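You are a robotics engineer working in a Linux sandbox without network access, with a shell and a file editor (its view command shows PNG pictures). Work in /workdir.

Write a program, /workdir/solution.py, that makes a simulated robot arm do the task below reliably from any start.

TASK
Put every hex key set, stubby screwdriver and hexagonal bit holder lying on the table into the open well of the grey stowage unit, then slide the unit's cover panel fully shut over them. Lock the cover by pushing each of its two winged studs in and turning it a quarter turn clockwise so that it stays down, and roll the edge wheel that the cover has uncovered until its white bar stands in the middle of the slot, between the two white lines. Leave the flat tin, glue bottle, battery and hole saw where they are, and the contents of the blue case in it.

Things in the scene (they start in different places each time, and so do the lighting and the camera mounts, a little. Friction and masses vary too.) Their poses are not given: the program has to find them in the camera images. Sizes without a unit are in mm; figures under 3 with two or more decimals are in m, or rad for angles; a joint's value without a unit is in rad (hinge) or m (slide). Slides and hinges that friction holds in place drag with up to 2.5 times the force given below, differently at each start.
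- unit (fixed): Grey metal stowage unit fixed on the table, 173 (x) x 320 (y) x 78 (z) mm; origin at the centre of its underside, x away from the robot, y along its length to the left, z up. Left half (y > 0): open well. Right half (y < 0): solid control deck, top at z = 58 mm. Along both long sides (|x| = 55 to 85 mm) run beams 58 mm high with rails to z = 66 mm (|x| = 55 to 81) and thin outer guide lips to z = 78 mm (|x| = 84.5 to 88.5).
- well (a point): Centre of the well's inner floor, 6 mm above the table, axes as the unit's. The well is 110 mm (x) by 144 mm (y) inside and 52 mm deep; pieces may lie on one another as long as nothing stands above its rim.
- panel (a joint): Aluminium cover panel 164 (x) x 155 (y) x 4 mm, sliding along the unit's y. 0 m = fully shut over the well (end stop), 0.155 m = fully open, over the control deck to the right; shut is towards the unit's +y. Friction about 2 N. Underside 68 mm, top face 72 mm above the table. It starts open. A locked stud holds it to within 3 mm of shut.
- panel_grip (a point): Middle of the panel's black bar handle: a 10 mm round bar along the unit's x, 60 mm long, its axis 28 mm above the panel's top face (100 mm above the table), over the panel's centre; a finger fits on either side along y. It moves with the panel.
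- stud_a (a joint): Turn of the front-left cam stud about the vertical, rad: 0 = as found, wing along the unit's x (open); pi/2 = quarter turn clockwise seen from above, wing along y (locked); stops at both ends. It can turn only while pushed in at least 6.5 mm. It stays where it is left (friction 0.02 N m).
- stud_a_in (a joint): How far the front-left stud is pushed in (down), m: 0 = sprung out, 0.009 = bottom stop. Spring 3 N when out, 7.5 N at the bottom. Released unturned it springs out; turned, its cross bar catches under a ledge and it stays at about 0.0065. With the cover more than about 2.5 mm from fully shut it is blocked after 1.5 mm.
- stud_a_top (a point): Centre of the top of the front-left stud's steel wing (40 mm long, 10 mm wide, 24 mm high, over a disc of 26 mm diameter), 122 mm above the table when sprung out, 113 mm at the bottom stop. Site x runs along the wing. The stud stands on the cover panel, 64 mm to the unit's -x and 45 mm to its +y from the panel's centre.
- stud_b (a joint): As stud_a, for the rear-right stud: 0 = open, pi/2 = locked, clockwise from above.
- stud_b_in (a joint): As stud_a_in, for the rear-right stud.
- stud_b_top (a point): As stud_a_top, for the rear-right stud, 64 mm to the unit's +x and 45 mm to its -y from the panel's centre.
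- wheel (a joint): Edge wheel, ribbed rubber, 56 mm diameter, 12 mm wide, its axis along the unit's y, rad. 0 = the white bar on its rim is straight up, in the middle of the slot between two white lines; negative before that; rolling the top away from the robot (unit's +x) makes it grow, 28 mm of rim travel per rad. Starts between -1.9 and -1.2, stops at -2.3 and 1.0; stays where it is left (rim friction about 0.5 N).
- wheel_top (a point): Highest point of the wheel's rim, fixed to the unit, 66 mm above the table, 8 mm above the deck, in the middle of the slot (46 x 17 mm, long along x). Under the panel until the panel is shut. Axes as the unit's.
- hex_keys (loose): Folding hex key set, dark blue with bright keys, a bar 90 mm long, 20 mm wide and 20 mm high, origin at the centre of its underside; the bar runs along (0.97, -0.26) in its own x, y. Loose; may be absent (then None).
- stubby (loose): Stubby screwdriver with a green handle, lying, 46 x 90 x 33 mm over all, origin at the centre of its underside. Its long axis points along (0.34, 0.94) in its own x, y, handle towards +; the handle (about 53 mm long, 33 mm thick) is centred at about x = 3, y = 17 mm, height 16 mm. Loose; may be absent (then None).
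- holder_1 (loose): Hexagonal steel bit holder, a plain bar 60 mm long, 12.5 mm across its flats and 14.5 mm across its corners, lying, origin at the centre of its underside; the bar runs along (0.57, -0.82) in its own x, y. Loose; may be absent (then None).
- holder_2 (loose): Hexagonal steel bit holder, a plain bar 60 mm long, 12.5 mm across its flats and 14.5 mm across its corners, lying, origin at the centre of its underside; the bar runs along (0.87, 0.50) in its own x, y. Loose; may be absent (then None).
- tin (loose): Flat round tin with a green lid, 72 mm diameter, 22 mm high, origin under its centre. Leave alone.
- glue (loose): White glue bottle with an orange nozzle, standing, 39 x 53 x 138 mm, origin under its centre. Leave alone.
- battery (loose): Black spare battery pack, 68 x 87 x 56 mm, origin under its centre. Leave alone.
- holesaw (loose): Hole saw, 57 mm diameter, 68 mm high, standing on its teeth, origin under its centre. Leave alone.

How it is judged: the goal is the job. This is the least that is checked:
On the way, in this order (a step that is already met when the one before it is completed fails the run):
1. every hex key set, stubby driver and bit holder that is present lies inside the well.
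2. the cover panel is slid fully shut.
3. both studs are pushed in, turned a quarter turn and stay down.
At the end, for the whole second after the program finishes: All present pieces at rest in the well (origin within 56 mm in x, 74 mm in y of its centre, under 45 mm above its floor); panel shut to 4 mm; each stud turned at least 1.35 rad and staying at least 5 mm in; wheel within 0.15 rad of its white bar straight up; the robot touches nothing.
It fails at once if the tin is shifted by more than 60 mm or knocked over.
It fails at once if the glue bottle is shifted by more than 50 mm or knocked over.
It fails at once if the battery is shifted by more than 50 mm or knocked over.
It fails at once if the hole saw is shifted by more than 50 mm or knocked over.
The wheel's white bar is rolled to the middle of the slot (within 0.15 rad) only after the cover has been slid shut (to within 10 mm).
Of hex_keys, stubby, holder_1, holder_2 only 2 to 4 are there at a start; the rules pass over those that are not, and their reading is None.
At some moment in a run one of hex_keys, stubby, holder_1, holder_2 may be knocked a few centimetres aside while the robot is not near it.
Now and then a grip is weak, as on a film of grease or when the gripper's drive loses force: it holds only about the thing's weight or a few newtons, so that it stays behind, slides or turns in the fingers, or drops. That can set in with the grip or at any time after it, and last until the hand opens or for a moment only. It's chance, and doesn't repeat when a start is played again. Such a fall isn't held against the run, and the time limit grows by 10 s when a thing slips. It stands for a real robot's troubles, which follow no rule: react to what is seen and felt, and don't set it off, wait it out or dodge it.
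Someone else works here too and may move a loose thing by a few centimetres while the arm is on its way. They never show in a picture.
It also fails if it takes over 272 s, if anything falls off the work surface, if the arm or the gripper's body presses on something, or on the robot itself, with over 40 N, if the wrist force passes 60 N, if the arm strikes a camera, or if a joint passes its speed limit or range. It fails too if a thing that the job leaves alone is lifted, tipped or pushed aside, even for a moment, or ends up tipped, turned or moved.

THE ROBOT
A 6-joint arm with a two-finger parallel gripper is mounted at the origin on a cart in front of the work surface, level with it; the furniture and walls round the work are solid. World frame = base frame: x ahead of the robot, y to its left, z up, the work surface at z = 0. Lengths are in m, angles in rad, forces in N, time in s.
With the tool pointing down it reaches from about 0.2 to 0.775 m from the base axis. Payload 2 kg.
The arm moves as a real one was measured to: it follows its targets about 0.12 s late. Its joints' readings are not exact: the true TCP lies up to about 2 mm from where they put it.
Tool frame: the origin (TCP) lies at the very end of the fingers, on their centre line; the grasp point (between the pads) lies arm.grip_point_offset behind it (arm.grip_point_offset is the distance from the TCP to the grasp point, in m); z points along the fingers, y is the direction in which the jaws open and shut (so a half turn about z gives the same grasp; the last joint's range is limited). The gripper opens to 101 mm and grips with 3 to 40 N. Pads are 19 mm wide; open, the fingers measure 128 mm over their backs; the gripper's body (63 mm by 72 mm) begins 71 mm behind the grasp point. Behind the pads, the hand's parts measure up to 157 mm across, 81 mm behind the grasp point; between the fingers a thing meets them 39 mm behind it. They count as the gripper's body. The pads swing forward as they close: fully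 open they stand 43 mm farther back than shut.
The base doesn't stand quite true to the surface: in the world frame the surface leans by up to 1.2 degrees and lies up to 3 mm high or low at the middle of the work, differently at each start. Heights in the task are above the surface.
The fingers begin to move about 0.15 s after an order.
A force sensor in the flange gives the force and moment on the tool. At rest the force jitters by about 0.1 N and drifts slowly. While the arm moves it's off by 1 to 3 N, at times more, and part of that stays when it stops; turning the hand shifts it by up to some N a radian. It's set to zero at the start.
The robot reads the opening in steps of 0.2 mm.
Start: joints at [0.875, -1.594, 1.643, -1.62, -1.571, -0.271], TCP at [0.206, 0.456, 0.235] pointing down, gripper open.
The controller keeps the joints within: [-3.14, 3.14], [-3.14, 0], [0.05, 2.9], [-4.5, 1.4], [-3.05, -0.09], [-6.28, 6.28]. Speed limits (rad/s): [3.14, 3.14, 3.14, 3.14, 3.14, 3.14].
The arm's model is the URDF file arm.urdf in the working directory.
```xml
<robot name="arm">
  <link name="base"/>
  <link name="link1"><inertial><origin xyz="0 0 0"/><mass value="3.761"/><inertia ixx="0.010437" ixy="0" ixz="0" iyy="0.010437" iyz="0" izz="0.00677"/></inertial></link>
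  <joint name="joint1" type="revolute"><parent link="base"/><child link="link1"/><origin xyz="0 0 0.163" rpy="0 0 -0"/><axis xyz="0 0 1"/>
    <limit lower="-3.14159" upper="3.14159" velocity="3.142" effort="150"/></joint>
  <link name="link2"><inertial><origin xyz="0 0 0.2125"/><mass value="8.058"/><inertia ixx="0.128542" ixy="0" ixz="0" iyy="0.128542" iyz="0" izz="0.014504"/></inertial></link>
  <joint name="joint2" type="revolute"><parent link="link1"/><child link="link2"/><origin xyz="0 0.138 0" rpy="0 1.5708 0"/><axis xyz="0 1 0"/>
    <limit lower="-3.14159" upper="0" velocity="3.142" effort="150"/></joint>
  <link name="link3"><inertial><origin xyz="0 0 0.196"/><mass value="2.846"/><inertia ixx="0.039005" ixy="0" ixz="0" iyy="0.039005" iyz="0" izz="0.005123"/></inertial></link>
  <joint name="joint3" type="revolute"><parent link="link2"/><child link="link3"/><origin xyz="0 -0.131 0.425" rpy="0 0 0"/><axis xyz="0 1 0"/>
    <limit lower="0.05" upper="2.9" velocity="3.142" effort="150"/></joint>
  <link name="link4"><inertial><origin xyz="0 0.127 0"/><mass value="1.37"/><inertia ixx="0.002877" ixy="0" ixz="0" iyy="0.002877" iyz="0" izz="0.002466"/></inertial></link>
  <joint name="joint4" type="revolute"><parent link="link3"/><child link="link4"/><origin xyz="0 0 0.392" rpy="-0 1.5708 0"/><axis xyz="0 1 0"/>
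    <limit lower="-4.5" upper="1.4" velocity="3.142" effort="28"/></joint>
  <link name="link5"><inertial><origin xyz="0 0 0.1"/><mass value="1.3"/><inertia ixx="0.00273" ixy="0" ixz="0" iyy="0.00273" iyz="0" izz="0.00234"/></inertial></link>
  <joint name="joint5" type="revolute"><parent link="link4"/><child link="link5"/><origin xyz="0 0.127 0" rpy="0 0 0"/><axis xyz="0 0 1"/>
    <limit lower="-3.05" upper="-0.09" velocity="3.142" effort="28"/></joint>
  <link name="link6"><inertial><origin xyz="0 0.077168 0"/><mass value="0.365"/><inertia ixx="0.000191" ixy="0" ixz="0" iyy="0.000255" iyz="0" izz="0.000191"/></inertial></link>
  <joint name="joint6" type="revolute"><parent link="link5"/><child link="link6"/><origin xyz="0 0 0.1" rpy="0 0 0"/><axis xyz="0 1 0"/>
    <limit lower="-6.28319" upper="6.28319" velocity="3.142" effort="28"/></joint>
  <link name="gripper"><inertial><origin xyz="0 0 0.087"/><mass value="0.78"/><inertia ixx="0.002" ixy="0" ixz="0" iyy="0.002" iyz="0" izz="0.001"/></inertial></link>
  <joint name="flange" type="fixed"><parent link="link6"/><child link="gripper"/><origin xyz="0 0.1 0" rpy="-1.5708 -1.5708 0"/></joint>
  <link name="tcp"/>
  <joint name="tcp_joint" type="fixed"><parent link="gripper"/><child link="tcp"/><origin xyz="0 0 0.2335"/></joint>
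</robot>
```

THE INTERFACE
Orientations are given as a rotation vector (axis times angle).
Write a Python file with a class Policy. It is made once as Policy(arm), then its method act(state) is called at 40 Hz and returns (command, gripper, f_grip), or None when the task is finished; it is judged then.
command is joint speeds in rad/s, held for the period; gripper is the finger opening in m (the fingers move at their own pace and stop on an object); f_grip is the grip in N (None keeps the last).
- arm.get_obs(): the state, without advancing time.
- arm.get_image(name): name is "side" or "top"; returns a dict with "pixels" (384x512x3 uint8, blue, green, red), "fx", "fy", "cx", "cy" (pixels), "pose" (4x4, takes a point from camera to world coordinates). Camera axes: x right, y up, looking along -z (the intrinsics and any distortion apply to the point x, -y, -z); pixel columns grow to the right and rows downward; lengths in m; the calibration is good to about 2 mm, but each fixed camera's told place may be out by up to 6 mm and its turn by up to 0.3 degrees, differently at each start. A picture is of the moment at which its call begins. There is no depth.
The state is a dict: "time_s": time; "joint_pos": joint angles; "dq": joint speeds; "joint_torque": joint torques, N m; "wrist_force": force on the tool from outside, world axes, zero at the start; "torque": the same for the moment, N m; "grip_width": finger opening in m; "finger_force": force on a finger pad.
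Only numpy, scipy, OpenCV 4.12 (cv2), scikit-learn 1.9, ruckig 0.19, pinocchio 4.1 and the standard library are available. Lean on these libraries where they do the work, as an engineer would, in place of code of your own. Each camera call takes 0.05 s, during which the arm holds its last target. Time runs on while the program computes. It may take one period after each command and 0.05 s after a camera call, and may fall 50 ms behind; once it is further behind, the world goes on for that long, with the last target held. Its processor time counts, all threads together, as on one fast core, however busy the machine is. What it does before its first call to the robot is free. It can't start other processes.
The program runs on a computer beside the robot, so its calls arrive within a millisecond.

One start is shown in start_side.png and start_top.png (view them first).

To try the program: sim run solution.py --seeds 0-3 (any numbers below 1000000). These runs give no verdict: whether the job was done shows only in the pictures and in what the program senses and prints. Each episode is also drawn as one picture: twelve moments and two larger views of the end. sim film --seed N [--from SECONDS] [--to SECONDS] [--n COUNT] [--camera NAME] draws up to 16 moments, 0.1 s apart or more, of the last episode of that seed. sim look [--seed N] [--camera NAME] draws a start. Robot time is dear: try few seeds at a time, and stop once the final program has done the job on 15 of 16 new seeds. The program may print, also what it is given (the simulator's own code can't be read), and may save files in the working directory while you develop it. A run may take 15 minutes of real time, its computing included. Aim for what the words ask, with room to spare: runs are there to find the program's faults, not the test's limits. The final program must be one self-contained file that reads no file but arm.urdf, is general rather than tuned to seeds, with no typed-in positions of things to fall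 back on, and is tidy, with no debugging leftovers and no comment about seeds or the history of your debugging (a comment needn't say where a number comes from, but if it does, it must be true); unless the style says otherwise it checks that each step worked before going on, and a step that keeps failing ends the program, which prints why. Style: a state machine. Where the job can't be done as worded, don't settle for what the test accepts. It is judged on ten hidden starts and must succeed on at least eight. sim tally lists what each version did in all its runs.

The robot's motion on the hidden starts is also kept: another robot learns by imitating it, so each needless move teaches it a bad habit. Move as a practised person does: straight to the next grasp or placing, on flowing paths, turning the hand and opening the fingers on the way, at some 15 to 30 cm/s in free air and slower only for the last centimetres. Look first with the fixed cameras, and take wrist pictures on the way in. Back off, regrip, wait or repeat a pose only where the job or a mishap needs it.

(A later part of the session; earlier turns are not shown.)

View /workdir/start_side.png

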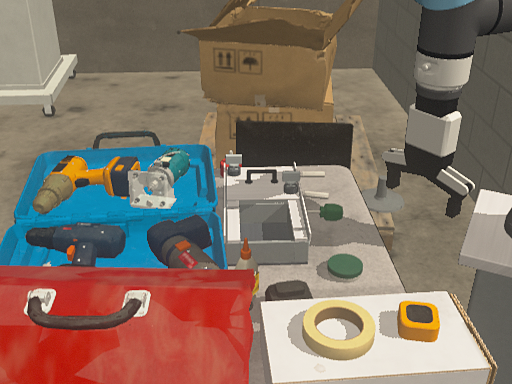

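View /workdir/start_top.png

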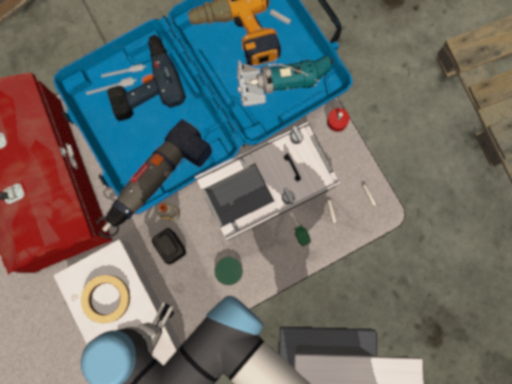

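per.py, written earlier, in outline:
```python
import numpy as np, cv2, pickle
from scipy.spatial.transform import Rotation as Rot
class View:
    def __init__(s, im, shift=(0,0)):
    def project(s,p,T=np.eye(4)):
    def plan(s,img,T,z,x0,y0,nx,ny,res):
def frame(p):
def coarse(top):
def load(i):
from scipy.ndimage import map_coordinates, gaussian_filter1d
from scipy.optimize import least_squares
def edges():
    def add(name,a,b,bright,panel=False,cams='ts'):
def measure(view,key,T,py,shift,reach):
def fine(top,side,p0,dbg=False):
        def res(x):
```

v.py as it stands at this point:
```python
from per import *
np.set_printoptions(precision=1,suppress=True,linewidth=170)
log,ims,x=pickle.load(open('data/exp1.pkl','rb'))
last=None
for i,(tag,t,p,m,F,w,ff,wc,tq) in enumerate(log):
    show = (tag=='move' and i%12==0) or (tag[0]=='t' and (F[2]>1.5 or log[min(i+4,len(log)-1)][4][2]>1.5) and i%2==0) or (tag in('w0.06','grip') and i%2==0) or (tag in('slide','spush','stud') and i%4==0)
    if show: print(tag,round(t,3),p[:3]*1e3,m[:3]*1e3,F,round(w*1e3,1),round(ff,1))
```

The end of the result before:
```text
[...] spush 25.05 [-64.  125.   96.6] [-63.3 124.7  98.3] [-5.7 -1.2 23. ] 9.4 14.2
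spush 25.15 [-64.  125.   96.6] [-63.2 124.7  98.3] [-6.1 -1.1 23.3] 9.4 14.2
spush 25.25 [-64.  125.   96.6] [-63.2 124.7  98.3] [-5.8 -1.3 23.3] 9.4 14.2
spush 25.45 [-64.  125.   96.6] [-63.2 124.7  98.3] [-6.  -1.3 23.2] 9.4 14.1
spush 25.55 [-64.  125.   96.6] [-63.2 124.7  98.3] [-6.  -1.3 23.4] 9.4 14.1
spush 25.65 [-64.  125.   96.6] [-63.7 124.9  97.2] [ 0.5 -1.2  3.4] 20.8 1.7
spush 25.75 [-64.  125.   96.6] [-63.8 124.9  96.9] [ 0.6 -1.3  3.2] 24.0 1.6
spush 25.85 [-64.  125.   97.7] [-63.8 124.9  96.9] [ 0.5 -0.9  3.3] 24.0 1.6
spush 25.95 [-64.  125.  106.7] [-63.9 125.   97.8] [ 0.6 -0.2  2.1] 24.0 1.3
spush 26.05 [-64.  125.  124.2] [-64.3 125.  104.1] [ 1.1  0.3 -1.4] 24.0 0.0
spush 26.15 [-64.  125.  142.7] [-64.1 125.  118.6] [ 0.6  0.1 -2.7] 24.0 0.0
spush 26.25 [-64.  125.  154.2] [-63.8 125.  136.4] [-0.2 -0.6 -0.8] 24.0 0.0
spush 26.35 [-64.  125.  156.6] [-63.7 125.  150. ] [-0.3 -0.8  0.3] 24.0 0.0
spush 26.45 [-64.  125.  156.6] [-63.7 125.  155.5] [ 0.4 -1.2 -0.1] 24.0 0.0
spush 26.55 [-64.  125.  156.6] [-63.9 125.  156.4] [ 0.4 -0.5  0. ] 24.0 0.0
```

```bash
cd /workdir; cat > v.py <<'E'
from per import *
log,ims,x=pickle.load(open('data/exp1.pkl','rb'))
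T=frame([x[0],x[1],0,x[3],0,0])
row=[]
for tag,st,t,s in ims[:5]:
    v=View(s,x[9:11]); res=.0004
    G=np.array([[-res,0,-.18+.08],[0,0,0.0],[0,-res,.07+.16],[0,0,1.]])
    im=cv2.warpPerspective(v.bgr,v.P@T@G,(400,450),flags=cv2.INTER_LINEAR|cv2.WARP_INVERSE_MAP)
    im=np.clip(im*1.6,0,255).astype(np.uint8)
    for k in range(0,450,50): cv2.line(im,(0,k),(400,k),(0,255,255) if k==400 else (0,150,0))
    for k in range(0,400,50): cv2.line(im,(k,0),(k,450),(0,150,0))
    row.append(im)
tag,st,t,s=ims[6]
r2=[]
for im,sh in((t,x[7:9]),(s,x[9:11])):
    v=View(im,sh); r2.append(v.plan(v.bgr,frame(x),.06,-.1,-.18,800,1000,.00025))
cv2.imwrite('t.png',np.vstack([np.hstack(row),np.hstack(r2)]))
E
python3 v.py
```

View /workdir/t.png

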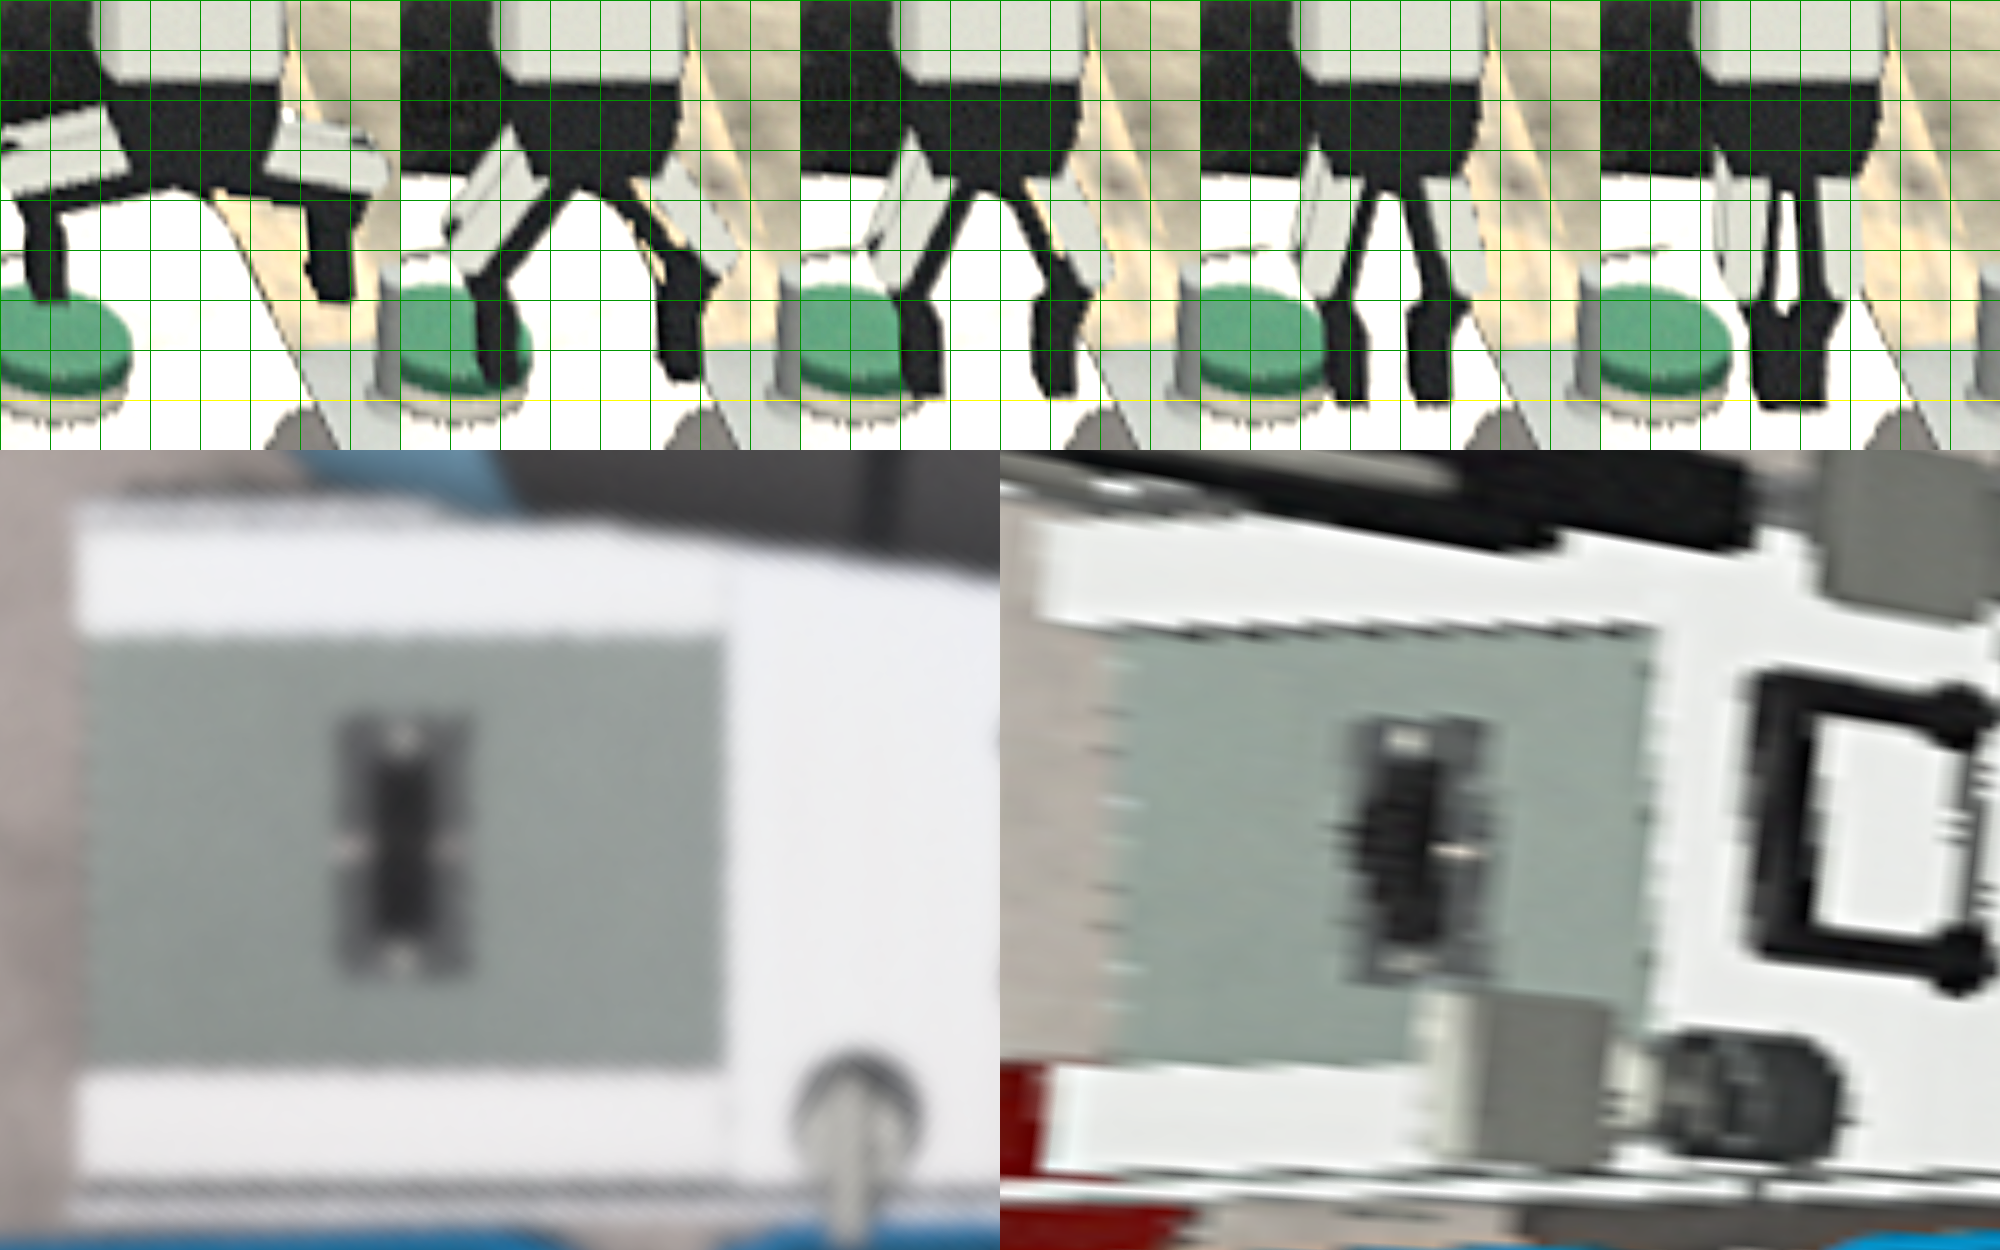

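```bash
cd /workdir; cat > v.py <<'E'
from per import *
rows=[]
for i in (0,1,2,5,6,9,11,13,14,17,18,19):
    d=load(i); x=pickle.load(open(f'data/x{i}.pkl','rb')); T=frame(x)
    t,s=View(d['top'],x[7:9]),View(d['side'],x[9:11])
    rows.append(np.vstack([v.plan(v.bgr,T,.008,-.28,-.3,210,600,.001) for v in(t,s)]))
cv2.imwrite('t.png',np.vstack([np.hstack(rows[3*r:3*r+3]) for r in range(4)]))
E
python3 v.py
```

View /workdir/t.png

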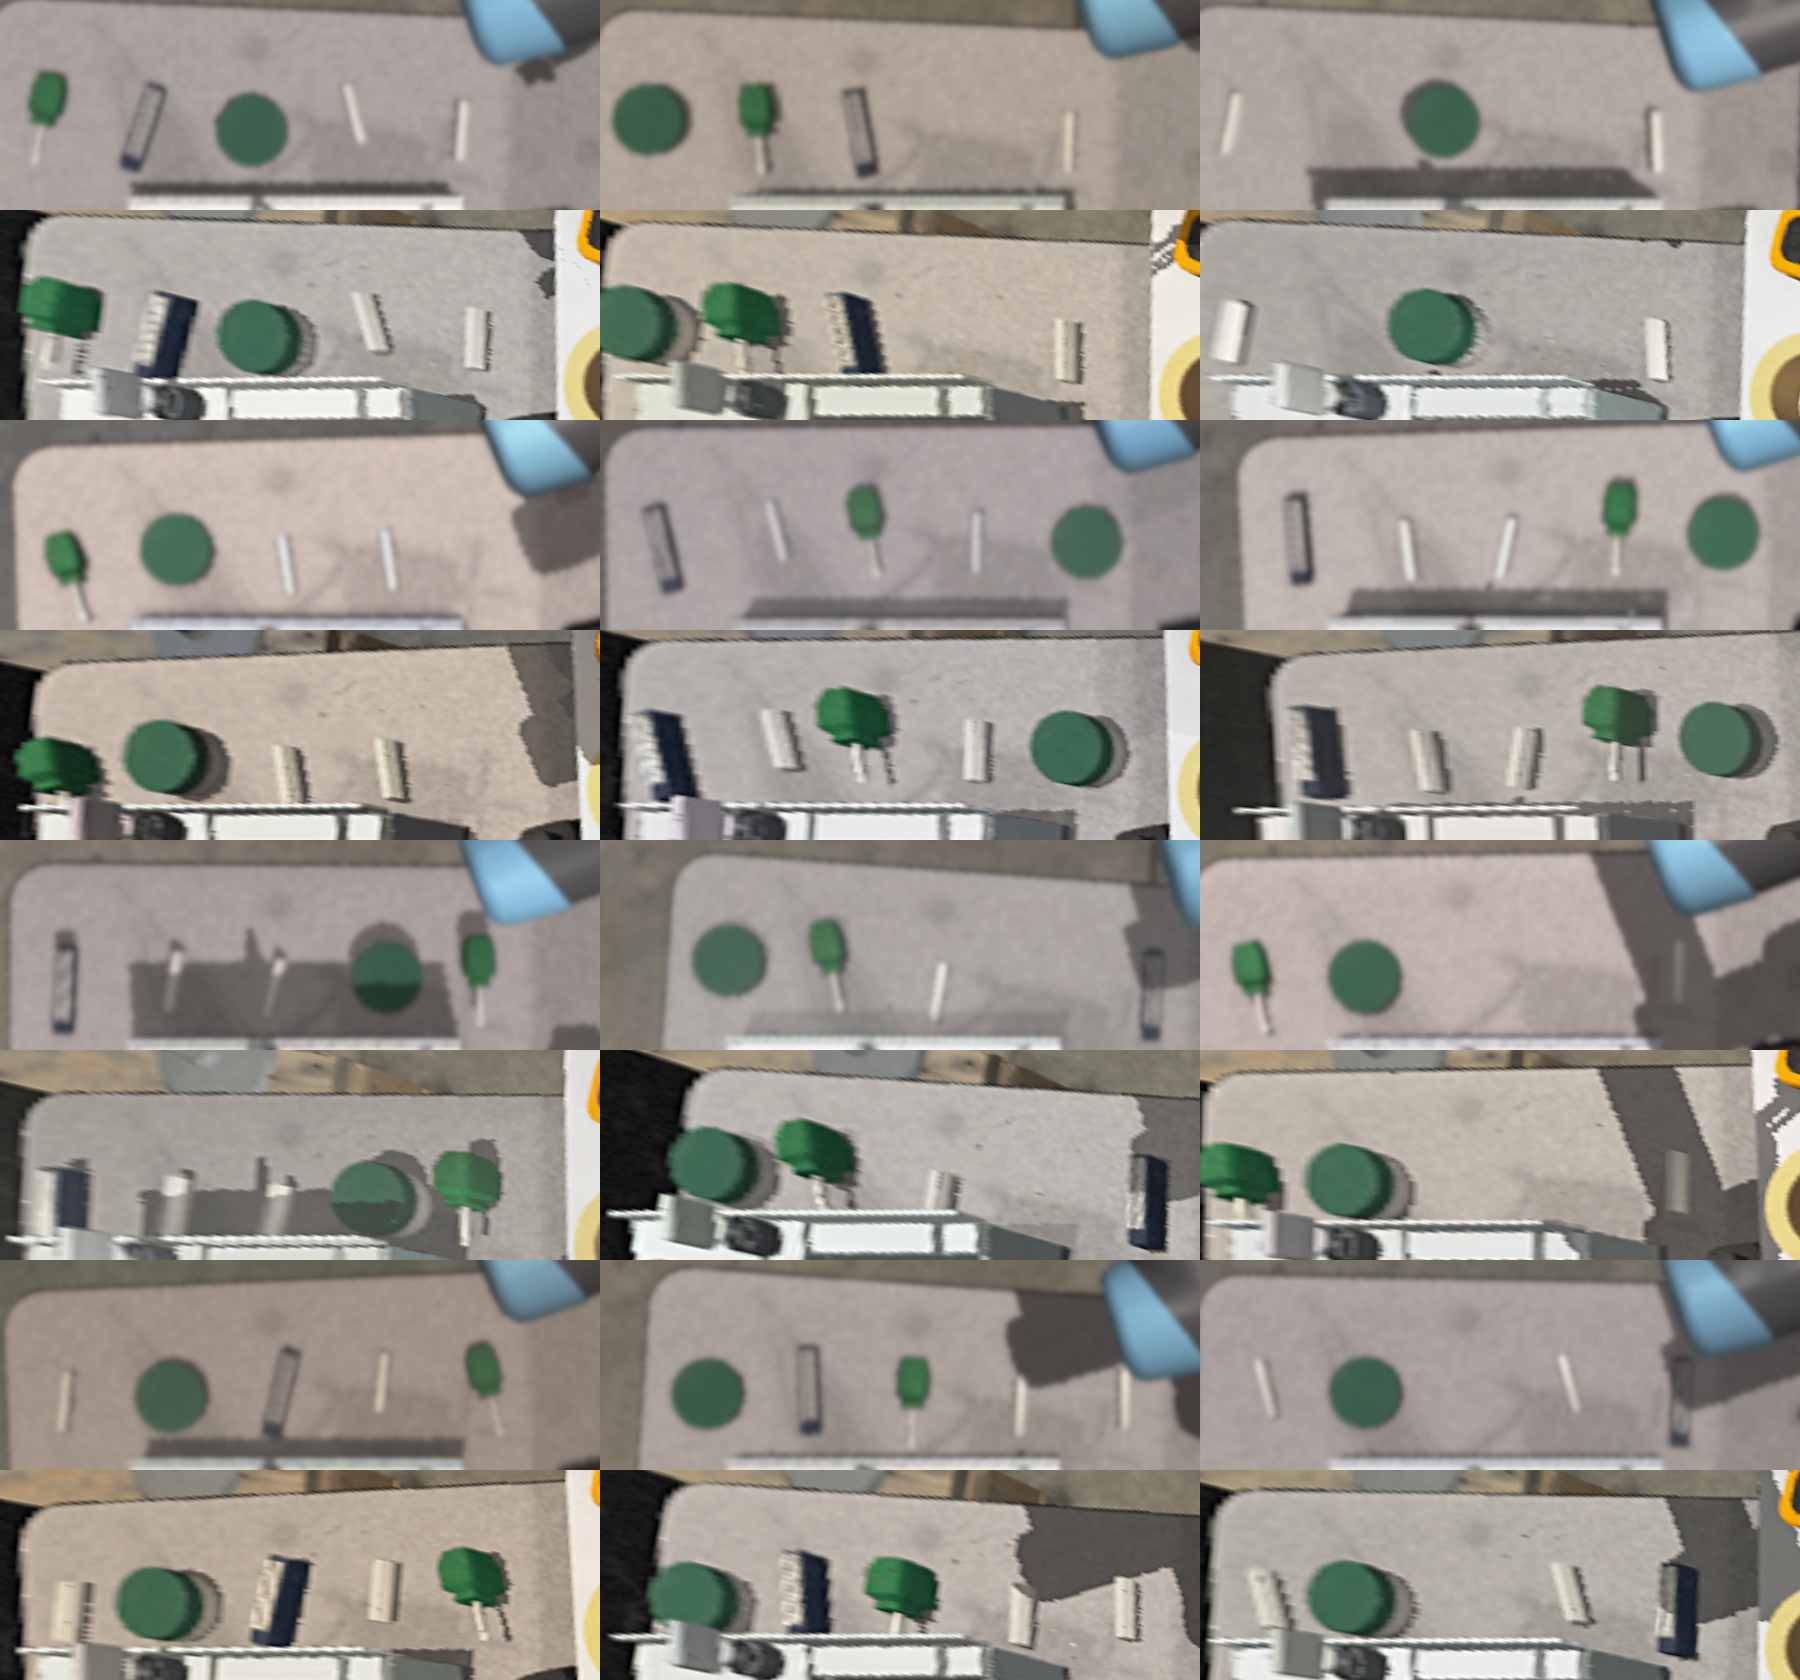

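```bash
cd /workdir; cat > v.py <<'E'
from per import *
rows=[]
for i in (0,2,5,6,9,11,13,14,17,18):
    d=load(i); x=pickle.load(open(f'data/x{i}.pkl','rb')); T=frame(x)
    t,s=View(d['top'],x[7:9]),View(d['side'],x[9:11])
    r=[]
    for v in (s,t):
        p=np.log(v.plan(v.bgr,T,.008,-.26,-.3,120,400,.0015).astype(np.float32)+5)
        p=cv2.GaussianBlur(p,(0,0),1.2)
        B,G,R=p[...,0],p[...,1],p[...,2]
        r+=[np.clip(128+(e-np.median(e))*k,0,255) for e,k in(((G-R),2000),(G-B,1500))]
    rows.append(np.hstack(r))
cv2.imwrite('t.png',np.vstack(rows))
E
python3 v.py
```

View /workdir/t.png

```text
[ WARN:0@0.557] global loadsave.cpp:1063 imwrite_ Unsupported depth image for selected encoder is fallbacked to CV_8U.
```

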